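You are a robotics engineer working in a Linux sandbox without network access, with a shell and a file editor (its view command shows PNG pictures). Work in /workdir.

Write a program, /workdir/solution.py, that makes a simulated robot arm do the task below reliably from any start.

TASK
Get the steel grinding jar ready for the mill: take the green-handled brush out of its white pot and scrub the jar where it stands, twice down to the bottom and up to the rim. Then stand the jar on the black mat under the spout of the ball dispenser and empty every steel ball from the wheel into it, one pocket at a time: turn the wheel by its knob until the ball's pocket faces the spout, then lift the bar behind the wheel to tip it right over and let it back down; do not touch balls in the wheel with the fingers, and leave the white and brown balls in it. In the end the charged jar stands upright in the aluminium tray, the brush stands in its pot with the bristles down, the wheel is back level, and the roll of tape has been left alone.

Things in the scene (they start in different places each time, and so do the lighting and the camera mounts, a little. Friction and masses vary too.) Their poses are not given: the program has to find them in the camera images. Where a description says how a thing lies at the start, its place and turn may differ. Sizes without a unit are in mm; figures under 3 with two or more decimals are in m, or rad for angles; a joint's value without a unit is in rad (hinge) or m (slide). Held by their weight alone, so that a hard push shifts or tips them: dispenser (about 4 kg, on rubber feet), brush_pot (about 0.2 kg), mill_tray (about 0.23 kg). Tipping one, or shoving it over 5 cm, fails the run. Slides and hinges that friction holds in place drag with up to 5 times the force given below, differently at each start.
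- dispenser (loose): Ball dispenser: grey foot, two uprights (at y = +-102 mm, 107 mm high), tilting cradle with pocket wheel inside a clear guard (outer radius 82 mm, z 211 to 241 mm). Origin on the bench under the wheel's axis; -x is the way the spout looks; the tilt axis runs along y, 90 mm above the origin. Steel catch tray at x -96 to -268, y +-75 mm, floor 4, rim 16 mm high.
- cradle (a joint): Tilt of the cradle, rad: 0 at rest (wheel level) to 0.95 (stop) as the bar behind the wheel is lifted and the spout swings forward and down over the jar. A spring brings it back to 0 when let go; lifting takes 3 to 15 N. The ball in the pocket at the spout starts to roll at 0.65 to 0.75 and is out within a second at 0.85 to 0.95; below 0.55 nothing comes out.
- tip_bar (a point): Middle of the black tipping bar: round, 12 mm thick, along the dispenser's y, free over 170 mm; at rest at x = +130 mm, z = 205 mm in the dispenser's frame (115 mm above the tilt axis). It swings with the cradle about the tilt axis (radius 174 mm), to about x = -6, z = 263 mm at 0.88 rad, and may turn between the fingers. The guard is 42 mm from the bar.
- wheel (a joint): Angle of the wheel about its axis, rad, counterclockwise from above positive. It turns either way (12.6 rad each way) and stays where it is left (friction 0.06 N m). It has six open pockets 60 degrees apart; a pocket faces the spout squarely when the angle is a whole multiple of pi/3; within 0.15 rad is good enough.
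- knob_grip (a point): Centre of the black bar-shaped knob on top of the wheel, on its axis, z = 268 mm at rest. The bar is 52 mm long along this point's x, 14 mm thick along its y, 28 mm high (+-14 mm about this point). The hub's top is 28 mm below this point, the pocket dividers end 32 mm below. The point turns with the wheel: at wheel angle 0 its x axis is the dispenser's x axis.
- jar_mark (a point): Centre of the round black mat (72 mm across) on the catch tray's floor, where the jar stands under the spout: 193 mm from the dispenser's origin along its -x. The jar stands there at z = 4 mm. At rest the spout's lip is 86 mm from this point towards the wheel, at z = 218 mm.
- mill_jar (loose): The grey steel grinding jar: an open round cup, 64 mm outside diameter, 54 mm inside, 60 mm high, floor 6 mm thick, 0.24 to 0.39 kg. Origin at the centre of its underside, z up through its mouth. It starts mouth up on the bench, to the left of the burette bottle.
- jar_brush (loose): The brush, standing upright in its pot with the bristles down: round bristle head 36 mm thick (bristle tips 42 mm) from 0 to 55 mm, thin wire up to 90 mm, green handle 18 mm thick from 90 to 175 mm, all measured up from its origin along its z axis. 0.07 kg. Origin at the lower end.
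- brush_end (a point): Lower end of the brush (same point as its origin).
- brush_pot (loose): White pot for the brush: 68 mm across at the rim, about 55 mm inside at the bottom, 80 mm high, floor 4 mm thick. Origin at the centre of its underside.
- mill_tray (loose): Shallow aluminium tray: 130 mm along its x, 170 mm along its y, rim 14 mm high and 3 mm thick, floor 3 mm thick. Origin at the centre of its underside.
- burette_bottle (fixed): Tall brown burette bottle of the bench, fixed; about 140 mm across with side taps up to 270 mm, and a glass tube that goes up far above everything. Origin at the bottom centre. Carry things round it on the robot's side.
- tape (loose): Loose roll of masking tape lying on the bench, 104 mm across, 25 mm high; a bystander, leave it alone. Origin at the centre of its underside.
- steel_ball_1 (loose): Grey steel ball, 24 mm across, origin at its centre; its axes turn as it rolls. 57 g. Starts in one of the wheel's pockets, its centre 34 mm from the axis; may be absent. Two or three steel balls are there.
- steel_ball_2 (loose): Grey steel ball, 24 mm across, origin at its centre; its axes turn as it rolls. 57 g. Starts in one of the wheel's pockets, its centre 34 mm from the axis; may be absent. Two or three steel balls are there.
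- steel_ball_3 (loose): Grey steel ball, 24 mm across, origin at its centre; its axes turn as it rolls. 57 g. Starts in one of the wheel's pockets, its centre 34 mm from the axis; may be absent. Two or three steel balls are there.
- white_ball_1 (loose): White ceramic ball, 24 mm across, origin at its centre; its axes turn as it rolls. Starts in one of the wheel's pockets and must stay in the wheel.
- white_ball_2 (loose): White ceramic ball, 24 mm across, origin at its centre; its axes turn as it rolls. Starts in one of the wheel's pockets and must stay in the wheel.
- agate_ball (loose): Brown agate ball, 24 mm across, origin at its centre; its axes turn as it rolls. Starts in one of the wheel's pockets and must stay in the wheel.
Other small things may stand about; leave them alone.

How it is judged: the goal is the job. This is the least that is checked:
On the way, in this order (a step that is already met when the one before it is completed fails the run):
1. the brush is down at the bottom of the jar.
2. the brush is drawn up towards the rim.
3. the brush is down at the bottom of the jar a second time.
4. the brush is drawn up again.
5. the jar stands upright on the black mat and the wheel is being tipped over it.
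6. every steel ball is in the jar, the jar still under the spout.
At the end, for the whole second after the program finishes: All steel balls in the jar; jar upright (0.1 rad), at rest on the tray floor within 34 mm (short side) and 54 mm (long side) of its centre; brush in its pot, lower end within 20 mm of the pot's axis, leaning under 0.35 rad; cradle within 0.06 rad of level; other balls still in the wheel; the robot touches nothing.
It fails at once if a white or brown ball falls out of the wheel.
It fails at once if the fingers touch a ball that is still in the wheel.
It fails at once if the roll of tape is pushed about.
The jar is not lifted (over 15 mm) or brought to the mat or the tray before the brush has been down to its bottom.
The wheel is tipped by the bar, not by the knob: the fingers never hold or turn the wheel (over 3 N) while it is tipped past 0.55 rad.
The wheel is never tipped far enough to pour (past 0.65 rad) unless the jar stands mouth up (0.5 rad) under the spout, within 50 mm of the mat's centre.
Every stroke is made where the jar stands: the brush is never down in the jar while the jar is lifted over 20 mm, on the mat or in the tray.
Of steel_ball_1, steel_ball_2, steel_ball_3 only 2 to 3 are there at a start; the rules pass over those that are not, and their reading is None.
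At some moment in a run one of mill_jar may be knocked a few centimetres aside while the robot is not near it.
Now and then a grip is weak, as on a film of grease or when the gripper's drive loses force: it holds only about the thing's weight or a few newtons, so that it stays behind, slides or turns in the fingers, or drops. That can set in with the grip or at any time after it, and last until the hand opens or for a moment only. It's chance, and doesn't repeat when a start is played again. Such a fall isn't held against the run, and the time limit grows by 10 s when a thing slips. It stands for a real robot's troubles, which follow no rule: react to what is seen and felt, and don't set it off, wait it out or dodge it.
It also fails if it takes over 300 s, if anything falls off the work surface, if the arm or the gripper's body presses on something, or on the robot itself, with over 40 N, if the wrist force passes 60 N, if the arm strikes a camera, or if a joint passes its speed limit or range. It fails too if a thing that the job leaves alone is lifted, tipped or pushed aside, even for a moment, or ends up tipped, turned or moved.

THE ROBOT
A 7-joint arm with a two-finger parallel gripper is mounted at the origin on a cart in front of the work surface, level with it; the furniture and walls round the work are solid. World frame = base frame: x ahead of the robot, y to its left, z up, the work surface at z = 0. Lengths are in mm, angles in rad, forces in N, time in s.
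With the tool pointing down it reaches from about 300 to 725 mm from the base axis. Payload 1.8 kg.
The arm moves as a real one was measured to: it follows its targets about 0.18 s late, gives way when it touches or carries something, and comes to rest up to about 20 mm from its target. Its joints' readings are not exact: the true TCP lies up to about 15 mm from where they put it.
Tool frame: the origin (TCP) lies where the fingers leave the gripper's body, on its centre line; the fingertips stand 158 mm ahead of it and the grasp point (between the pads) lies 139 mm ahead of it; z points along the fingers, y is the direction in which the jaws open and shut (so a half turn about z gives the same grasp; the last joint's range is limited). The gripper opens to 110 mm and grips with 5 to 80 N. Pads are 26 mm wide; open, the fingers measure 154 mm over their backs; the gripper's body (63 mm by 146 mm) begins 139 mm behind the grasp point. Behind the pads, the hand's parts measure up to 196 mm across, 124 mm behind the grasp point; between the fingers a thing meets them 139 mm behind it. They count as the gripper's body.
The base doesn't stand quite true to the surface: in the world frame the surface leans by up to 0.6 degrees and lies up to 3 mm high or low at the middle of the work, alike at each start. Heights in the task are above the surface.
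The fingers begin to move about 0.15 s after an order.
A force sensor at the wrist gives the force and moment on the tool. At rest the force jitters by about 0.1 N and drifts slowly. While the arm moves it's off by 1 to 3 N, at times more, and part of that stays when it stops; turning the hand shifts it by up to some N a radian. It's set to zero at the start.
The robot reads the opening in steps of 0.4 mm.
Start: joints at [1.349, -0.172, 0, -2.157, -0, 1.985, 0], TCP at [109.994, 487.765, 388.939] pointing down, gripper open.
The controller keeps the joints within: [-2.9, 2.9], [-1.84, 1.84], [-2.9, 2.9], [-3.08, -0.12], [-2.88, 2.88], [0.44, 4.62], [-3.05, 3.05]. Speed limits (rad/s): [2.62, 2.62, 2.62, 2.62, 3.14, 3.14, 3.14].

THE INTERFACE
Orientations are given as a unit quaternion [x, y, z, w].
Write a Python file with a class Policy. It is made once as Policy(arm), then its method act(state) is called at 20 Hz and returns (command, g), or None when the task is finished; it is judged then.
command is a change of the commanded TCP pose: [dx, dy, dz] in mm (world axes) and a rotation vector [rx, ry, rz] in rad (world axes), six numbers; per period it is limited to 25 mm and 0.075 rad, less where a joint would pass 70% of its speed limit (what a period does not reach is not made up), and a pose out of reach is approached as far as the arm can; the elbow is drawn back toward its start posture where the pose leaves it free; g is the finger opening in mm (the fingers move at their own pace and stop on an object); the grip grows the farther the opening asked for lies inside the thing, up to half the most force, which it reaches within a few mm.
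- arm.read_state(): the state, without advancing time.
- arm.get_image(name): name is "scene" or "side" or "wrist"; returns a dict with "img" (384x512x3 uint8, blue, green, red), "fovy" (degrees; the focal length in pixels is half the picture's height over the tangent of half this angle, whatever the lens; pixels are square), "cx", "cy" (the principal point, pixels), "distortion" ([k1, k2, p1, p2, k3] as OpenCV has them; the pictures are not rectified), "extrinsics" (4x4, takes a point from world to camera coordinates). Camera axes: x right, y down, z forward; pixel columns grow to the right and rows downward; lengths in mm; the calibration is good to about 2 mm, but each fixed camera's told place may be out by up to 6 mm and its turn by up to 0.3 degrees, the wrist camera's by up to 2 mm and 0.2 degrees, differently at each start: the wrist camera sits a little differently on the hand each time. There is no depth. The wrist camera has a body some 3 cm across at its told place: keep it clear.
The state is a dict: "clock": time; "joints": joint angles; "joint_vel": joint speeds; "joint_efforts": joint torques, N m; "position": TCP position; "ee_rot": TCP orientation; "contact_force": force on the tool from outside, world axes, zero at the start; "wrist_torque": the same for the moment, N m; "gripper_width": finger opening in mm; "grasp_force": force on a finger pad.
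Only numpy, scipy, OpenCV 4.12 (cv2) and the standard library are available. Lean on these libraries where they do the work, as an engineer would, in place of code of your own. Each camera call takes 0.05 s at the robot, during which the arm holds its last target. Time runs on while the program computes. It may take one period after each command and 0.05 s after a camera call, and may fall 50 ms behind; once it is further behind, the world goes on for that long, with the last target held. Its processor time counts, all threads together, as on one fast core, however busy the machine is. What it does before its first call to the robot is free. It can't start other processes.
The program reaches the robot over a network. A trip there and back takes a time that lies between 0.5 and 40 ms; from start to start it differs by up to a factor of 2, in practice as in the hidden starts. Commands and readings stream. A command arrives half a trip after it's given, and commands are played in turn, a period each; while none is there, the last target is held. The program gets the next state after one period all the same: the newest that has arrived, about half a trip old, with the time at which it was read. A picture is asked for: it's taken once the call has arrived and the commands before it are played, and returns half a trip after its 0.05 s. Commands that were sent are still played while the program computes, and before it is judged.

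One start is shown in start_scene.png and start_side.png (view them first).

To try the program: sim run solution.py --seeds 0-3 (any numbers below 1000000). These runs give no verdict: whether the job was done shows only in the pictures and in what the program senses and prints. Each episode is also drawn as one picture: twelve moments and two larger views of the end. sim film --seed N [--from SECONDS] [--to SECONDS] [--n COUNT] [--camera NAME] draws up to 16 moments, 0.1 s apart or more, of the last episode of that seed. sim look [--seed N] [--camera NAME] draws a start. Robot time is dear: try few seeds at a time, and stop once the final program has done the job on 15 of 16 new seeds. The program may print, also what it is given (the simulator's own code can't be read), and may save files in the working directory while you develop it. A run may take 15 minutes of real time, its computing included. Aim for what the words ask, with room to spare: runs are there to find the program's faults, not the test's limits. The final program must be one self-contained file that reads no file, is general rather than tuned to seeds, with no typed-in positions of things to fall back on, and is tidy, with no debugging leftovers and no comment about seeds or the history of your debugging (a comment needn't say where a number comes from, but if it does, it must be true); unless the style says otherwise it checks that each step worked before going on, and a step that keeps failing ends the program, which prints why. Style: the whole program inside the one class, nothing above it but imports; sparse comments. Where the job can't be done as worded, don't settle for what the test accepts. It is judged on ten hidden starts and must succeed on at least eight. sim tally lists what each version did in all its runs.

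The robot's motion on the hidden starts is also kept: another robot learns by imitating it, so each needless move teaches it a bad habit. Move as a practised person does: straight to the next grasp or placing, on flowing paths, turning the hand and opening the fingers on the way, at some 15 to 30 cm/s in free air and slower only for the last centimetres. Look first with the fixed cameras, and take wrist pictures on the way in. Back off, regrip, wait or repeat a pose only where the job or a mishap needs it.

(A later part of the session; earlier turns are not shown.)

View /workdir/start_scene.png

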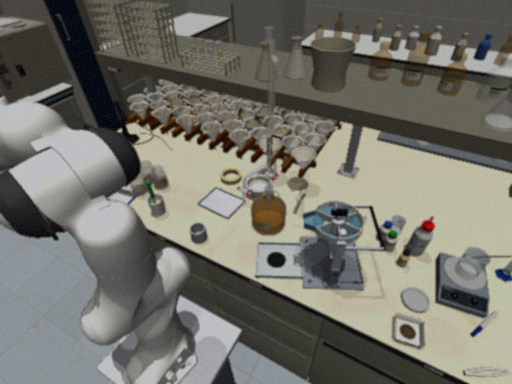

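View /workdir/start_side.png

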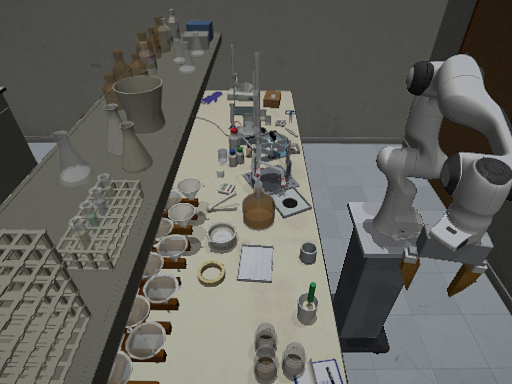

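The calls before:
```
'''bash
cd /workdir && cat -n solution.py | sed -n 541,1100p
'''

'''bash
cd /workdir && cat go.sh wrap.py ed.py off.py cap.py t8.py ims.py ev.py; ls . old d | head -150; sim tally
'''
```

```text
   541	        self.say(f"DBG wheel {place - guess} {angle:.3f} {match:.2f}")
   542	        if match < 0.2:
   543	            return False
   544	        options = place + np.outer(angle + np.array([-1, 0, 1]) * self.POCKET, [0, 0, 0, 1])
   545	        knob = np.argmin(self.vote(view, view.image.max(2), self.box(-22, 22, 2, 280), options))
   546	        wheel = options[knob if first else 1]
   547	        self.dispenser, self.angle = place, wheel[3] - place[3]
   548	        self.sample_pockets(view, wheel)
   549	        return True
   550	
   551	    def sample_pockets(self, view, wheel):
   552	        """Collects the blueness of the unclipped pixels where each pocket's ball would be."""
   553	        self.cover(view, self.placed(np.vstack([self.box(-29, 29, 9.5, z) for z in (252, 284)]), wheel)[0])
   554	        self.cover(view, self.placed(np.vstack([self.ring(21, z) for z in (222, 240)]), wheel)[0])
   555	        wall = np.vstack([self.box(20, 76, 2.5, z) for z in (217, 236)])
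   556	        for k in range(6):
   557	            self.cover(view, self.placed(wall, wheel + [0, 0, 0, (k + 0.5) * self.POCKET])[0])
   558	        ceiling = 0.9 * np.percentile(view.image[::3, ::3], 99.9, axis=(0, 1))
   559	        for k in range(6):
   560	            centre = wheel[:3] - 34 * self.heading(wheel[3] + k * self.POCKET) + [0, 0, 211]
   561	            radius = 9 * view.focal / np.linalg.norm(centre - view.eye)
   562	            disc = np.zeros_like(view.clear)
   563	            cv2.circle(disc, np.int32(self.project(view, centre).round()).tolist(), round(radius), 1, -1)
   564	            pixels = view.image[disc & view.clear > 0] + 1.0
   565	            if len(pixels) > radius ** 2:
   566	                tones = np.log(pixels[:, 0] / pixels[:, 2])
   567	                self.colours[k].extend(np.where((pixels < ceiling).all(1), tones, np.nan))
   568	
   569	    def pocket_kinds(self):
   570	        """Shadows upset brightness but not hue: the steel is bluer than the ceramic, the floor far bluer."""
   571	        kinds, greys = [], {}
   572	        for k, colours in enumerate(self.colours):
   573	            if not colours:
   574	                kinds.append("unseen")
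   575	            elif np.isnan(colours).mean() > 0.75:
   576	                kinds.append("white")
   577	            else:
   578	                tone = np.nanmedian(colours)
   579	                kinds.append("empty" if tone > 0.14 else "agate" if tone < -0.28 else "white")
   580	                if kinds[k] == "white":
   581	                    greys[k] = tone
   582	        self.say(f"DBG greys { {k: round(1000 * t) for k, t in greys.items()} }")
   583	        if self.steel_tone is None:
   584	            if kinds.count("unseen") > 1 or not greys:
   585	                return ["unseen"] * 6
   586	            self.steel_tone = max(greys.values())
   587	        for k in sorted(greys, key=greys.get, reverse=True):
   588	            whites = kinds.count("white") + sum(kind == "unseen" and not self.pours[i] for i, kind in enumerate(kinds))
   589	            if greys[k] > self.steel_tone - 0.025 and whites > 2 or kinds.count("white") > 2:
   590	                kinds[k] = "steel"
   591	        return kinds
   592	
   593	    def spin_wheel(self, grasp, spin):
   594	        self.opening = 56.0
   595	        yield from self.move(self.over(0, 310, grasp), self.SLOW)
   596	        yield from self.move(self.over(0, self.KNOB_GRIP, grasp), 100)
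   597	        yield from self.arrive(4, turned=0.08)
   598	        start, before, done = self.hand()[3], self.angle, True
   599	        try:
   600	            self.servo = np.diag([0, 0, 0, 1, 0, 0])
   601	            yield from self.grip(14)
   602	            yield from self.move(self.goal + [0, 0, 0, spin, 0, 0])
   603	            yield from self.arrive(np.inf, turned=0.025)
   604	        except self.Slip as reason:
   605	            self.say(f"turning the wheel: {reason}")
   606	            self.halt(everywhere=True)
   607	            done = False
   608	        self.angle = before + self.hand()[3] - start
   609	        yield from self.release(64)
   610	        yield from self.move(self.over(0, 318, self.turn_now()), self.MEDIUM)
   611	        return done
   612	
   613	    def tilt(self):
   614	        """The cradle's tilt, from how far the fingers have pushed the bar forward."""
   615	        slack = max(self.state["gripper_width"] - 12, 0) / 2
   616	        reach = 130 + slack + (self.hand() - self.bar_grasp)[:3] @ self.heading(self.dispenser[3])
   617	        return np.arccos(np.clip(reach / self.BAR_RADIUS, -1, 1)) - self.BAR_REST
   618	
   619	    def swing(self, end, rate):
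   620	        start, along = self.swung, self.heading(self.dispenser[3])
   621	        for angle in self.BAR_REST + np.linspace(start, end, round(abs(end - start) / rate / self.DT) + 2)[1:]:
   622	            offset = self.BAR_RADIUS * (np.cos(angle) * along + [0, 0, np.sin(angle)]) - 130 * along - [0, 0, 115]
   623	            self.goal, self.swung = self.bar_grasp + np.r_[offset, 0, 0, 0], angle - self.BAR_REST
   624	            now = self.BAR_REST + self.tilt()
   625	            tangent = np.r_[-np.sin(now) * along + [0, 0, np.cos(now)], 0, 0, 0]
   626	            self.servo = np.outer(tangent, tangent) + np.diag([0, 0, 0, 1, 1, 1])
   627	            yield
   628	
   629	    def pour(self, pocket, turn):
   630	        """Tips the wheel by its bar, provided that the steel ball faces the spout and the jar is under it."""
   631	        if not self.jar_on_mat():
   632	            return
   633	        yield from self.move(self.over(90, 322, turn), 200)
   634	        view = self.look("wrist")
   635	        self.opening = 36.0
   636	        if not self.read_wheel(view) or abs(self.wrap(self.angle + pocket * self.POCKET)) > 0.1 \
   637	                or self.pocket_kinds()[pocket] != "steel":
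   638	            return
   639	        yield from self.move(self.over(130, 295, turn), self.MEDIUM)
   640	        yield from self.move(self.over(130, 258, turn), self.SLOW)
   641	        place, match = self.fit(self.look("wrist"), self.bar_outline(), self.dispenser, [8, 8, 0, 0], "xy")
   642	        x = 130 + ((place - self.dispenser)[:3] @ self.heading(self.dispenser[3]) if match > 0.25 else 0)
   643	        self.say(f"DBG bar {x:.1f} {match:.2f}")
   644	        yield from self.move(self.over(x, 204, turn), self.SLOW)
   645	        yield from self.arrive(5)
   646	        self.swung, self.bar_grasp = 0, self.goal
   647	        try:
   648	            self.servo = np.diag([0, 0, 0, 1, 1, 1])
   649	            yield from self.grip(12)
   650	            self.bar_grasp = np.r_[self.hand()[:3], self.goal[3:]]
   651	            self.trim += self.goal - self.bar_grasp
   652	            self.rebase(self.bar_grasp)
   653	            yield from self.swing(0.56, 0.9)
   654	            self.held = None
   655	            if self.jar_on_mat():
   656	                self.pours[pocket] += 1
   657	                self.colours[pocket] = []
   658	                yield from self.swing(self.POUR, 0.9)
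   659	                yield from self.wait(1.5, lambda: self.tilt() > 0.86)
   660	                yield from self.wait(0.8)
   661	                self.say(f"DBG tilt {self.tilt():.3f}")
   662	        except self.Slip as reason:
   663	            self.say(f"tipping the wheel: {reason}")
   664	        yield from self.swing(min(self.swung, 0.15), 0.9)
   665	        yield from self.swing(0.01, 0.5)
   666	        yield from self.wait(1.0, lambda: self.tilt() < 0.04)
   667	        yield from self.release(36)
   668	        yield from self.move(self.over(x, 308, turn), 200)
   669	
   670	    # Motion
   671	
   672	    @staticmethod
   673	    def attitude(pose):
   674	        zero = 0 * pose[..., 3]
   675	        return Rotation.from_rotvec(np.stack([pose[..., 4], pose[..., 5], zero], -1)) \
   676	            * Rotation.from_euler("xz", np.stack([zero + np.pi, pose[..., 3]], -1))
   677	
   678	    @staticmethod
   679	    def wrap(angle, period=2 * np.pi):
   680	        return (angle + period / 2) % period - period / 2
   681	
   682	    @staticmethod
   683	    def heading(angle):
   684	        return np.array([np.cos(angle), np.sin(angle), 0])
   685	
   686	    @staticmethod
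   687	    def pose(point, yaw, pitch=0.0):
   688	        """Fingers down at point; pitch leans the hand towards its camera's side."""
   689	        return np.r_[point[:3], yaw, -pitch * np.sin(yaw), pitch * np.cos(yaw)]
   690	
   691	    def backed(self, pose, distance):
   692	        return pose - np.r_[self.attitude(pose).apply([0, 0, distance]), 0, 0, 0]
   693	
   694	    def hand(self):
   695	        turn = Rotation.from_quat(self.state["ee_rot"])
   696	        axis = turn.apply([0, 0, 1])
   697	        lean = Rotation.align_vectors(axis, [0, 0, -1])[0]
   698	        x = (lean.inv() * turn).apply([1, 0, 0])
   699	        point = self.state["position"] + self.GRASP_DEPTH * axis
   700	        rough = np.arctan2(point[1], point[0]) - self.state["joints"][6]
   701	        return np.r_[point, rough + self.wrap(np.arctan2(x[1], x[0]) - rough), lean.as_rotvec()[:2]]
   702	
   703	    def follow(self):
   704	        """Smooths the goal into a reference and trims away the arm's sag and friction."""
   705	        self.trail.append(self.goal)
   706	        self.reference = self.window @ np.array(self.trail)
   707	        expected = np.average(list(self.played)[:6], axis=0, weights=[1, 4, 5, 5, 4, 2])
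   708	        error = self.servo @ (expected - self.hand())
   709	        limit = np.array([35, 35, 35, 0.1, 0.1, 0.1])
   710	        self.trim = np.clip(self.trim + 3.0 * self.DT * error, -limit, limit)
   711	        step = self.reference + self.trim + 0.5 * error - self.sent
   712	        step /= max(1, np.linalg.norm(step[:3]) / 20, np.linalg.norm(step[3:]) / 0.072)
   713	        old, new = self.attitude(self.sent), self.attitude(self.sent + step)
   714	        self.sent = self.sent + step
   715	        shift = step[:3] - self.GRASP_DEPTH * (new.apply([0, 0, 1]) - old.apply([0, 0, 1]))
   716	        return np.r_[shift, (new * old.inv()).as_rotvec()]
   717	
   718	    def move(self, target, speed=FAST, stop=None):
   719	        """Leads the goal to target without coming to rest there; True if stop() cut it short."""
   720	        start, span = self.goal, target - self.goal
   721	        duration = max(np.linalg.norm(span[:3]) / speed, np.linalg.norm(span[3:]) / self.TURN)
   722	        count = max(1, round(duration / self.DT))
   723	        for i in range(1, count + 1):
   724	            if stop and stop():
   725	                return True
   726	            self.goal = start + span * i / count
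   727	            yield
   728	        return False
   729	
   730	    def wait(self, seconds, stop=None):
   731	        end = self.state["clock"] + seconds
   732	        while self.state["clock"] < end - 0.01:
   733	            if stop and stop():
   734	                return True
   735	            yield
   736	        return False
   737	
   738	    def arrive(self, within, turned=0.05):
   739	        def there():
   740	            error = self.hand() - self.goal
   741	            return np.linalg.norm(error[:3]) < within and abs(error[3]) < turned
   742	        yield from self.wait(1.5, there)
   743	
   744	    def rebase(self, pose):
   745	        self.goal = self.reference = pose
   746	        self.trail.extend([pose] * self.trail.maxlen)
   747	        self.played.extend([pose] * self.played.maxlen)
   748	
   749	    def halt(self, everywhere=False):
   750	        """Stops the hand at its present height, or in every direction."""
   751	        self.rebase(self.hand() if everywhere else self.reference + (self.hand() - self.reference) * self.UP)
   752	
   753	    def touch_down(self, target):
   754	        """Lowers the hand towards target and a little beyond; True if what it holds met something."""
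   755	        free = np.mean(self.lifts)
   756	
   757	        def pressed():
   758	            return min(self.lifts[-1], self.lifts[-2]) > free + 3.5
   759	        touched = False
   760	        if self.goal[2] > target[2] + 14:
   761	            touched = yield from self.move(target + 12 * self.UP, 100, pressed)
   762	        touched = touched or (yield from self.move(target - 17 * self.UP, 40, pressed)) \
   763	            or (yield from self.wait(0.6, pressed))
   764	        self.halt()
   765	        return touched
   766	
   767	    def grip(self, size):
   768	        self.opening = size - 11.0
   769	        widths = deque([np.inf] * 2, 2)
   770	
   771	        def closed():
   772	            widths.append(self.state["gripper_width"])
   773	            return self.state["grasp_force"] > 12 and abs(widths[0] - widths[1]) < 0.5
   774	        yield from self.wait(0.9, closed)
   775	        self.say(f"DBG grip {widths[1]:.1f} {self.state['grasp_force']:.0f}")
   776	        if not size - 8.5 < widths[1] < size + 4:
   777	            raise self.Slip(f"the fingers closed to {widths[1]:.0f} mm on a thing of {size} mm")
   778	        self.held = widths[1]
   779	
   780	    def release(self, opening):
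   781	        self.held, self.opening = None, float(opening)
   782	        width = self.state["gripper_width"]
   783	        yield from self.wait(0.6, lambda: self.state["gripper_width"] > min(width + 8, opening - 3))
   784	        self.servo = np.eye(6)
   785	
   786	    # Vision
   787	
   788	    def look(self, name):
   789	        shot = self.arm.get_image(name)
   790	        image, matrix = shot["img"], np.array(shot["extrinsics"])
   791	        view = SimpleNamespace(
   792	            name=name, image=image, turn=matrix[:3, :3], eye=np.linalg.inv(matrix)[:3, 3], edges=None,
   793	            focal=image.shape[0] / 2 / np.tan(np.radians(shot["fovy"]) / 2),
   794	            centre=np.array([shot["cx"], shot["cy"]]), lens=np.array(shot["distortion"], float),
   795	            clear=np.ones(image.shape[:2], np.uint8))
   796	        if name == "wrist":
   797	            if self.mount is None:
   798	                hand = self.hand()
   799	                self.mount = view.turn @ self.attitude(hand).as_matrix(), view.turn @ (hand[:3] - view.eye)
   800	            view.tool, view.grasp = view.turn.T @ self.mount[0], view.eye + self.mount[1] @ view.turn
   801	            finger = self.FINGER + [0, self.state["gripper_width"] / 2, 0]
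   802	            for side in (-1, 1):
   803	                self.cover(view, view.grasp + finger * [1, side, 1] @ view.tool.T)
   804	        return view
   805	
   806	    @staticmethod
   807	    def project(view, points):
   808	        local = (points - view.eye) @ view.turn.T
   809	        flat = local[..., :2] / np.maximum(local[..., 2:], 1)
   810	        square = np.minimum(flat[..., :1] ** 2 + flat[..., 1:] ** 2, 1.5)
   811	        return flat * (1 + square * (view.lens[0] + square * view.lens[1])) * view.focal + view.centre
   812	
   813	    @staticmethod
   814	    def ray(view, pixel):
   815	        flat = cv2.undistortPoints(np.reshape((pixel - view.centre) / view.focal, (1, 1, 2)), np.eye(3), view.lens)
   816	        direction = np.r_[flat.ravel(), 1] @ view.turn
   817	        return direction / np.linalg.norm(direction)
   818	
   819	    @staticmethod
   820	    def sample(image, pixels):
   821	        return cv2.remap(image, np.float32(pixels), None, cv2.INTER_LINEAR)
   822	
   823	    def cover(self, view, points):
   824	        hull = cv2.convexHull(np.int32(self.project(view, points[:, :3])))
   825	        cv2.fillConvexPoly(view.clear, hull, 0)
   826	
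   827	    @staticmethod
   828	    def ring(radius, z, count=36, x=0, arc=(0, 2 * np.pi)):
   829	        """Outline points as rows of [position, tangent]."""
   830	        a = np.linspace(*arc, count, endpoint=False) + (arc[1] - arc[0]) / count / 2
   831	        return np.c_[x + radius * np.cos(a), radius * np.sin(a), 0 * a + z, -np.sin(a), np.cos(a), 0 * a]
   832	
   833	    @staticmethod
   834	    def line(a, b, count=8):
   835	        along = np.subtract(b, a)
   836	        return np.c_[np.linspace(a, b, count + 2)[1:-1], np.tile(along / np.linalg.norm(along), (count, 1))]
   837	
   838	    def box(self, x0, x1, y, z, count=8):
   839	        corners = [(x0, -y, z), (x1, -y, z), (x1, y, z), (x0, y, z)]
   840	        return np.vstack([self.line(corners[i - 1], corners[i], count) for i in range(4)])
   841	
   842	    @staticmethod
   843	    def placed(points, poses):
   844	        x, y, z, yaw = np.atleast_2d(poses).T[:4, :, None]
   845	        c, s = np.cos(yaw), np.sin(yaw)
   846	        return np.stack([x + c * points[:, 0] - s * points[:, 1],
   847	                         y + s * points[:, 0] + c * points[:, 1], z + points[:, 2]], -1)
   848	
   849	    def match(self, view, outline, poses):
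   850	        """How well the picture's edges run along the outline at each pose, at most 1."""
   851	        if view.edges is None:
   852	            light = cv2.GaussianBlur(cv2.log(np.float32(view.image) + 15), (0, 0), 0.8)
   853	            gx, gy = cv2.Sobel(light, -1, 1, 0, scale=1 / 8), cv2.Sobel(light, -1, 0, 1, scale=1 / 8)
   854	            xx, yy, xy = (cv2.transform(g, np.full((1, 3), 1 / 3)) for g in (gx * gx, gy * gy, gx * gy))
   855	            size = np.sqrt(xx + yy) + 1e-6
   856	            weight = view.clear / (size * (size + 0.003 + 2 * np.median(size[::4, ::4])))
   857	            view.edges = cv2.merge([(yy - xx) * weight, -2 * xy * weight])
   858	        pixels = self.project(view, self.placed(outline, poses))
   859	        along = self.project(view, self.placed(outline[:, :3] + outline[:, 3:], poses)) - pixels
   860	        u, v = along[..., 0], along[..., 1]
   861	        edges = self.sample(view.edges, pixels)
   862	        return ((edges[..., 0] * (u * u - v * v) + edges[..., 1] * 2 * u * v) / (u * u + v * v + 1e-9)).mean(1)
   863	
   864	    @staticmethod
   865	    def grid(centre, reach, steps):
   866	        axes = [c + s * np.arange(-(r // s), r // s + 1) for c, r, s in zip(centre, reach, steps)]
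   867	        return np.stack(np.meshgrid(*axes), -1).reshape(-1, len(axes))
   868	
   869	    def fit(self, view, outline, guess, reach, free):
   870	        """Pose near guess where the outline matches best, and the match; free names the refined axes."""
   871	        step = 1.4 * np.linalg.norm(guess[:3] - view.eye) / view.focal + 0.8
   872	        poses = self.grid(guess, reach, [step, step, 5, 0.04])
   873	        poses = poses[np.argsort(-self.match(view, outline[::3], poses))[:40]]
   874	        best = poses[np.argmax(self.match(view, outline, poses))]
   875	        axes = np.diag([1, 1, 3, 0.015])[["xyzr".index(name) for name in free]]
   876	        simplex = np.vstack([np.zeros(len(axes)), np.eye(len(axes))])
   877	        result = minimize(lambda x: -self.match(view, outline, best + x @ axes)[0], simplex[0], method="Nelder-Mead",
   878	                          options={"initial_simplex": simplex, "xatol": 0.1, "fatol": 1e-3, "maxfev": 110})
   879	        return best + result.x @ axes, -result.fun
   880	
   881	    def vote(self, view, feature, points, poses):
   882	        return self.sample(np.float32(feature), self.project(view, self.placed(points, poses))).mean(1)
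   883	
   884	    def bench(self, step):
   885	        poses = self.grid([570, 0, 0, 0], [240, 640, 0, 0], [step, step, 1, 1])
   886	        return poses[np.hypot(poses[:, 0], poses[:, 1]) < 820]
   887	
   888	    def tones(self, view):
   889	        """Log brightness and log blueness of the picture, both against the bench top."""
   890	        light = cv2.log(np.float32(cv2.blur(view.image, (3, 3))) + 5)
   891	        tones = cv2.merge([light[..., 1], light[..., 0] - (light[..., 1] + light[..., 2]) / 2])
   892	        seen = self.sample(tones, self.project(view, self.bench(25)[None, :, :3]))[0]
   893	        seen = seen[seen[:, 0] > np.median(seen[:, 0])]
   894	        return cv2.split(tones - np.median(seen, axis=0))
   895	
   896	    def flanks(self, view, place, radius, height):
   897	        """Foot and sides of an upright cylinder as the camera sees them."""
   898	        toward = np.arctan2(*(view.eye - place[:3])[1::-1])
   899	        side, up = radius * self.heading(toward + np.pi / 2), np.array([0, 0, height])
   900	        return np.vstack([self.ring(radius, 0, 16, arc=(toward - np.pi / 2, toward + np.pi / 2)),
   901	                          self.line(side, up + side, 7), self.line(-side, up - side, 7)])
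   902	
   903	    def jar_outline(self, view, place):
   904	        toward = np.arctan2(*(view.eye - place[:3])[1::-1])
   905	        if view.name == "wrist":
   906	            return np.vstack([self.ring(32, 60, 40), self.ring(27, 60, 40),
   907	                              self.ring(32, 0, 13, arc=(toward - 1, toward + 1))])
   908	        return np.vstack([self.ring(32, 60, 14, arc=(toward + np.pi / 2, toward + 1.5 * np.pi)),
   909	                          self.ring(26, 60, 12, arc=(toward - 1.2, toward + 1.2)), self.flanks(view, place, 32, 60)])
   910	
   911	    def spot_jar(self, views, places):
   912	        """Where each fixed camera sees the jar, among the given places."""
   913	        body = np.vstack([self.ring(18, 15, 6), self.ring(18, 45, 6)])
   914	        around = self.ring(62, 25, 12)
   915	        votes = 0
   916	        for view in views:
   917	            bright, blue = self.tones(view)
   918	            steel = np.clip(blue / 0.12, 0, 1) * np.clip(-bright / 0.4, 0.3, 1)
   919	            votes = votes + self.vote(view, steel, body, places) - 0.6 * self.vote(view, steel, around, places)
   920	        guess = places[np.argmax(votes)]
   921	        return [self.fit(view, self.jar_outline(view, guess), guess, [20, 20, 0, 0], "xy") for view in views]
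   922	
   923	    def frame_outline(self):
   924	        return np.vstack([self.ring(36, 4, 24, x=-193), self.box(-268, -96, 75, 16, 6),
   925	                          self.ring(81, 241, 24, arc=(-2.6, 2.6)),
   926	                          self.line((124, -80, 205), (124, 80, 205)), self.line((136, -80, 205), (136, 80, 205))])
   927	
   928	    def spoke_outline(self):
   929	        parts = [self.ring(21, 240, 12)]
   930	        for angle in (np.arange(6) + 0.5) * self.POCKET:
   931	            along, across = self.heading(angle), self.heading(angle + np.pi / 2)
   932	            parts += [self.line(22 * along + s * across + [0, 0, 236], 76 * along + s * across + [0, 0, 236], 7)
   933	                      for s in (-1.5, 1.5)]
   934	        return np.vstack(parts)
   935	
   936	    def cradle_outline(self):
   937	        parts = [self.bar_outline()]
   938	        for radius in (78.5, 82.5):
   939	            corners = [radius * self.heading(angle) + [0, 0, 241] for angle in np.linspace(-2.69, 2.69, 16)]
   940	            parts += [self.line(a, b, 3) for a, b in zip(corners, corners[1:])]
   941	        return np.vstack(parts)
   942	
   943	    def bar_outline(self):
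   944	        return np.vstack([self.line((x, -80, 205), (x, 80, 205), 21) for x in (124, 136)])
   945	
   946	    def survey(self):
   947	        self.look("wrist")
   948	        views = scene, side = self.look("scene"), self.look("side")
   949	        places = self.bench(8)
   950	        body = np.vstack([self.ring(45, 25, 8), self.ring(45, 100, 8)])
   951	        votes = sum(self.vote(view, np.clip(-self.tones(view)[1], 0, 0.4), body, places) for view in views)
   952	        guess = places[votes > 0.95 * votes.max()].mean(0)
   953	        self.bottle = self.agree("burette bottle", [
   954	            self.fit(view, self.flanks(view, guess, 69, 110), guess, [35, 35, 0, 0], "xy") for view in views])
   955	
   956	        bright = self.tones(scene)[0]
   957	        votes = self.vote(scene, bright, self.ring(50, 4, 12), places) \
   958	            - self.vote(scene, bright, np.vstack([self.ring(24, 4, 8), self.ring(8, 4, 3)]), places)
   959	        mat = self.agree("mat", [self.fit(scene, self.ring(36, 4), places[np.argmax(votes)], [12, 12, 0, 0], "xy")])
   960	        poses = np.array([np.r_[mat[:3] + 193 * self.heading(a), a] for a in np.arange(-np.pi, np.pi, 0.012)])
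   961	        outline = self.frame_outline()
   962	        guess = poses[np.argmax(self.match(scene, outline, poses))]
   963	        self.dispenser = self.agree("dispenser", [self.fit(scene, outline, guess, [0, 0, 0, 0], "xyr")])
   964	        self.mat = np.r_[mat[:3], self.dispenser[3]]
   965	        self.mat_seen = {}
   966	        for view in views:
   967	            seen = self.fit(view, self.ring(36, 4), mat, [30, 30, 0, 0], "xy")[0]
   968	            self.mat_seen[view.name] = seen, np.median(self.mat_brightness(view, seen))
   969	
   970	        self.spot_brush(side, anywhere=True)
   971	        self.pot = np.r_[self.brush[0][:2], 0, 0]
   972	        left = places[(places[:, 1] > self.bottle[1]) & (np.linalg.norm(places - self.pot, axis=1) > 65)]
   973	        self.jar = self.agree("jar", self.spot_jar(views, left))
   974	
   975	        floor = np.vstack([self.ring(50, 3, 12), self.ring(25, 3, 6)])
   976	        left = left[left[:, 1] > self.bottle[1] + 100]
   977	        votes = sum(self.vote(view, np.clip(self.tones(view)[1] / 0.08, 0, 1), floor, left) for view in views)
   978	        poses = self.grid(left[votes > 0.97 * votes.max()].mean(0), [21, 21, 0, 1.6], [7, 7, 1, 0.07])
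   979	        outline = self.box(-65, 65, 85, 14)
   980	        guess = poses[np.argmax(self.match(side, outline, poses) + self.match(scene, outline, poses))]
   981	        self.tray = self.agree("tray", [self.fit(view, outline, guess, [12, 12, 0, 0.05], "xyr") for view in views])
   982	        self.strokes = 0
   983	
   984	    @staticmethod
   985	    def agree(name, sightings):
   986	        places = [place for place, match in sightings if match > 0.3]
   987	        if not places:
   988	            raise RuntimeError(f"the {name} is not to be seen")
   989	        return np.mean(places, axis=0)
   990	
   991	    @staticmethod
   992	    def green_blobs(view):
   993	        blue, green, red = cv2.split(np.float32(view.image))
   994	        mask = np.uint8(green > 1.2 * np.maximum(blue, red) + 4)
   995	        outlines = cv2.findContours(mask, cv2.RETR_EXTERNAL, cv2.CHAIN_APPROX_NONE)[0]
   996	        return [blob[:, 0].astype(float) for blob in outlines if cv2.contourArea(blob) > 15]
   997	
   998	    def spot_brush(self, view, anywhere):
   999	        """Takes the largest green blob that fits a standing brush for its handle."""
  1000	        for blob in sorted(self.green_blobs(view), key=len, reverse=True):
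  1001	            ray = self.ray(view, blob.mean(0))
  1002	            middle = view.eye + ray * (136 - view.eye[2]) / ray[2]
  1003	            cup = middle if anywhere else self.cup_under(middle, 60)
  1004	            if cup is not None and middle[1] > self.bottle[1] and np.hypot(*middle[:2]) < 760:
  1005	                end = np.r_[cup[:2], 4 if anywhere else cup[2] + 5]
  1006	                self.brush = (end, (middle - end) / np.linalg.norm(middle - end))
  1007	                return
  1008	        raise RuntimeError("no standing brush is to be seen")
  1009	
  1010	    def brush_surface(self, end, axis, sections):
  1011	        across = np.cross(axis, [0.3, 1, 0])
  1012	        across /= np.linalg.norm(across)
  1013	        frame = np.array([across, np.cross(axis, across), axis])
  1014	        return end + np.vstack([self.ring(radius, along, 24)[:, :3] for radius, along in sections]) @ frame
  1015	
  1016	    def fit_handle(self, view, end, axis, in_hand=False):
  1017	        """The brush as (lower end, axis) whose handle has the extent of the green in the wrist picture."""
  1018	        middle = end + 132 * axis
  1019	        reach = 50 * view.focal / np.linalg.norm(middle - view.eye)
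  1020	        blobs = [blob for blob in self.green_blobs(view)
  1021	                 if np.linalg.norm(blob - self.project(view, middle), axis=1).min() < reach]
  1022	        if not blobs:
  1023	            raise self.Slip("the hand's camera does not find the brush")
  1024	        directions = self.ring(1, 0, 16)[:, :2].T
  1025	        extent = (np.vstack(blobs) @ directions).max(0) + 0.4
  1026	        across = view.tool[:, 1] - (view.tool[:, 1] @ axis) * axis
  1027	        frame = np.array([np.cross(across, axis), across, axis])
  1028	        pivot, freedom = (self.HANDLE_GRIP, [1, 2, 30, 0.01, 0.2]) if in_hand else (0, [10, 10, 1, 0.15, 0.15])
  1029	
  1030	        def brush(x):
  1031	            x = x * freedom
  1032	            new = Rotation.from_rotvec(x[3:] @ frame[:2]).apply(axis)
  1033	            return end + pivot * (axis - new) + x[:3] @ frame, new
  1034	
  1035	        def misfit(x):
  1036	            surface = self.brush_surface(*brush(x), [(9, 90), (8.4, 175)])
  1037	            return np.r_[(self.project(view, surface) @ directions).max(0) - extent, x]
  1038	        return brush(least_squares(misfit, np.zeros(5), loss="soft_l1", max_nfev=20, ftol=1e-3).x)
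```

```text
#!/bin/bash
cat solution.py wrap.py > dev.py; sed -i 's/^_P=Policy/_P=Policy; np.set_printoptions(precision=2,suppress=True)/' dev.py
./r.sh dev.py $1 c


_P=Policy
class Policy(_P):
    def __init__(s,arm):
        import time,os
        s._log=[];s._ims=[];s._notes=[]
        class A:
            def read_state(_): return arm.read_state()
            def get_image(_,n):
                import sys
                i=arm.get_image(n);f=sys._getframe(2);s._ims.append((f.f_code.co_name,n,s.state,i));return i
        super().__init__(A())
    def act(s,state):
        import time,os,pickle,traceback
        try: c=super().act(state)
        except Exception: traceback.print_exc(file=__import__('sys').stdout);c=None
        g=s.steps;n=[]
        while g is not None and getattr(g,'gi_frame',None): n.append(g.gi_code.co_name);g=g.gi_yieldfrom
        s._log.append((state,s.goal.copy(),s.reference.copy(),s.sent.copy(),np.average(list(s.played)[:6],axis=0,weights=[1,4,5,5,4,2]),s.hand(),s.opening,n))
        if c is None:
            tag=str(int(time.time()*1000)%100000000)+'_'+str(os.getpid()); print('TAG',tag)
            pickle.dump((s._log,s._ims[:85]),open(f'd/p_{tag}.pkl','wb'))
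        return c
import re
class Ed:
    def __init__(s,f='solution.py'): s.f=f;s.t=open(f).read()
    def r(s,a,b):
        assert s.t.count(a)==1,(s.t.count(a),a);s.t=s.t.replace(a,b)
    def fn(s,name,new):
        m=re.search(r'(?m)^(    @staticmethod\n)?    def %s\(.*\n(?:(?:        .*)?\n)*'%name,s.t);assert m,name
        s.t=s.t[:m.start()]+(new.strip('\n')+'\n\n' if new else '')+s.t[m.end():]
    def w(s): open(s.f,'w').write(s.t.rstrip('\n')+'\n')
from v import *
import time
np.set_printoptions(precision=2,suppress=True,linewidth=170)
class Arm:
    def __init__(s,st,ims): s.st,s.ims=st,ims
    def read_state(s): return s.st
    def get_image(s,n): return s.ims[n]
def mk(P,st,ims):
    if not hasattr(P,'job'): P.job=lambda s:None
    return P(Arm(st,ims))
def draw(p,view,im,outline,pose,k=1,col=(0,0,255),o=(0,0)):
    for u in p.project(view,p.placed(outline,pose))[0]: cv2.circle(im,tuple(np.int32((u-o+.5)*k)),1,col,-1)
import pickle,copy,sys,numpy as np,io,contextlib,importlib
P=importlib.import_module(sys.argv[1])._P
out=[]
for s in sys.argv[2:]:
    log,ims=pickle.load(open(f'old/c{s}.pkl','rb'));it=iter(ims)
    class A:
        def read_state(_): return log[0][0]
        def get_image(_,n):
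            x=next(it);assert x[1]==n;return x[3]
    class Q(P):
        def snap(p,kind,view,**k):
            v=copy.copy(view);v.clear=v.clear.copy();v.edges=None
            out.append(dict(seed=s,t=p.state['clock'],kind=kind,view=v,jar=p.jar.copy(),pot=p.pot.copy(),mat=p.mat.copy(),gripped=copy.deepcopy(p.gripped),**k))
        def locate_jar(p,view,free,within):
            p.snap('locate',view,free=free);r=super().locate_jar(view,free,within);out[-1]['res']=p.jar.copy();return r
        def see_mat(p,view,reach):
            p.snap('mat',view,reach=reach);super().see_mat(view,reach);out[-1]['res']=p.mat.copy()
        def look(p,n):
            v=super().look(n);f=sys._getframe(1).f_code.co_name
            if f=='check_jar' or f=='take_jar' and p.held: p.snap(f,v)
            return v
    p=Q(A())
    with contextlib.redirect_stdout(io.StringIO()):
        for l in log:
            if p.act(l[0]) is None: break
    print(s,l[0]['clock'],log[-1][0]['clock'])
pickle.dump(out,open('d/cap.pkl','wb'))
from off import *
from solution import Policy
C=pickle.load(open('d/cap.pkl','rb'));p=mk(Policy,*L(0));p.survey();o=[];p.say=lambda t:o.append(t)
for c in C:
    v=c['view'];p.jar,p.pot,p.mat=c['jar'].copy(),c['pot'],c['mat'].copy();o.clear();h='%s %.1f %s'%(c['seed'],c['t'],c['kind'])
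    if c['kind']=='locate':
        p.cover(v,p.placed(np.vstack([p.ring(37,0),p.ring(37,80)]),p.pot)[0])
        n,f=(p.fit(v,p.jar_outline(v,p.jar),p.jar,[r,r,0,0],'xy') for r in (16,66))
        fake=max(p.match(v,p.jar_outline(v,p.jar),(lambda g:g[np.linalg.norm((g-f[0])[:,:2],axis=1)>14])(p.grid(p.jar,[66,66,0,0],[2,2,1,1]))))
        print(h,c['free'],'near %.2f far %.2f second %.2f'%(n[1],f[1],fake),(f[0]-c['res'])[:2])
    elif c['kind']=='mat':
        p.see_mat(v,c['reach']);print(h,o[0][4:],(p.mat-c['res'])[:2])
    elif c['kind']=='check_jar':
        ex=np.r_[v.grasp+v.tool@c['gripped'],0];q,m=p.fit(v,p.jar_outline(v,ex),ex-[0,0,15,0],[6,6,20,0],'xyz');print(h,q-ex,'%.2f'%m)
import sys,pickle,cv2,numpy as np
log,ims=pickle.load(open(f'd/{sys.argv[1]}.pkl','rb'))
a,b=(float(sys.argv[2]),float(sys.argv[3])) if len(sys.argv)>2 else (0.1,999)
o=[]
for x in ims:
    if a<=x[2]['clock']<=b:
        i=x[3]['img'].copy()
        if x[1]=='scene': i=cv2.resize(i[180:324,220:412],(512,384),interpolation=cv2.INTER_CUBIC)
        cv2.putText(i,'%s %.1f'%(x[0],x[2]['clock']),(5,20),0,.7,(0,0,255),2);o.append(i)
n=4 if len(o)<=20 else 6
while len(o)%n:o.append(o[0]*0)
im=np.vstack([np.hstack(o[i:i+n]) for i in range(0,len(o),n)]);k=min(1,2000/im.shape[1]);cv2.imwrite('w.png',cv2.resize(im,None,fx=k,fy=k,interpolation=cv2.INTER_AREA))
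import sys,pickle,numpy as np
log,ims=pickle.load(open(f'd/{sys.argv[1]}.pkl','rb'));np.set_printoptions(precision=1,suppress=True,linewidth=200)
for l in log:
    s=l[0]
    if float(sys.argv[2])<=s['clock']<=float(sys.argv[3]): print('%.2f'%s['clock'],l[5][:3],s['contact_force'],'w %.1f gf %.1f cmd %.0f'%(s['gripper_width'],s['grasp_force'],l[6]),'/'.join(l[7][-3:]))
.:
cap.py
core.py
d
dev.py
dev_old.py
ed.py
ef.py
ev.py
geo.py
go.sh
idn.py
idn2.py
ims.py
kin.py
last.log
m_scene.png
m_side.png
off.py
old
p0.log
pics
pl.png
pl.py
pl0.png
pl1.png
pl20.png
plot.py
probe0.py
probe1.py
probe2.py
r.sh
solution.py
start_scene.png
start_side.png
t.png
t2.png
t2.py
t3.py
t4.py
t5.py
t6.py
t7.py
t8.log
t8.py
t_s.py
t_survey.py
v.py
w.png
w1.png
w20.png
wrap.py

d:
a1.pkl
a20.pkl
b0.pkl
b1.pkl
b10.pkl
b11.pkl
b12.pkl
b13.pkl
b14.pkl
b15.pkl
b16.pkl
b17.pkl
b18.pkl
b19.pkl
b2.pkl
b20.pkl
b21.pkl
b22.pkl
b23.pkl
b24.pkl
b25.pkl
b26.pkl
b27.pkl
b28.pkl
b29.pkl
b3.pkl
b30.pkl
b31.pkl
b4.pkl
b5.pkl
b6.pkl
b7.pkl
b8.pkl
b9.pkl
balls.pkl
c0.pkl
c1.pkl
c11.pkl
c12.pkl
c14.pkl
c17.pkl
c2.pkl
c20.pkl
c22.pkl
c23.pkl
c3.pkl
c4.pkl
c9.pkl
cap.pkl
s0.pkl
s1.pkl
s10.pkl
s11.pkl
s12.pkl
s13.pkl
s14.pkl
s15.pkl
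s16.pkl
s17.pkl
s18.pkl
s19.pkl
s2.pkl
s20.pkl
s21.pkl
s22.pkl
s23.pkl
s3.pkl
s4.pkl
s5.pkl
s6.pkl
s7.pkl
s8.pkl
s9.pkl

old:
c0.pkl
c12.pkl
c17.pkl
c2.pkl
c22.pkl
c23.pkl
c3.pkl
c9.pkl
version 1, probe0.py: 28 runs, on seeds 0-23; peak wrist force 0 N, highest fall 0 mm, largest shift of a thing to be left alone 0 mm
version 2, probe1.py: 2 runs, on seeds 1,20; peak wrist force 18 N, highest fall 0 mm, largest shift of a thing to be left alone 0 mm
version 3, probe2.py: 32 runs, on seeds 0-31; peak wrist force 2 N, highest fall 0 mm, largest shift of a thing to be left alone 0 mm
version 4, dev.py: 2 runs, on seeds 1,4; peak wrist force 12 N, highest fall 64 mm, largest shift of a thing to be left alone 0 mm
version 5, dev.py: 4 runs, on seeds 1,11,14,20; peak wrist force 18 N, highest fall 78 mm, largest shift of a thing to be left alone 0 mm
version 6, dev.py: 8 runs, on seeds 0,2-3,9,12,17,22-23; peak wrist force 16 N, highest fall 86 mm, largest shift of a thing to be left alone 0 mm
The program as it stands hasn't run.
```

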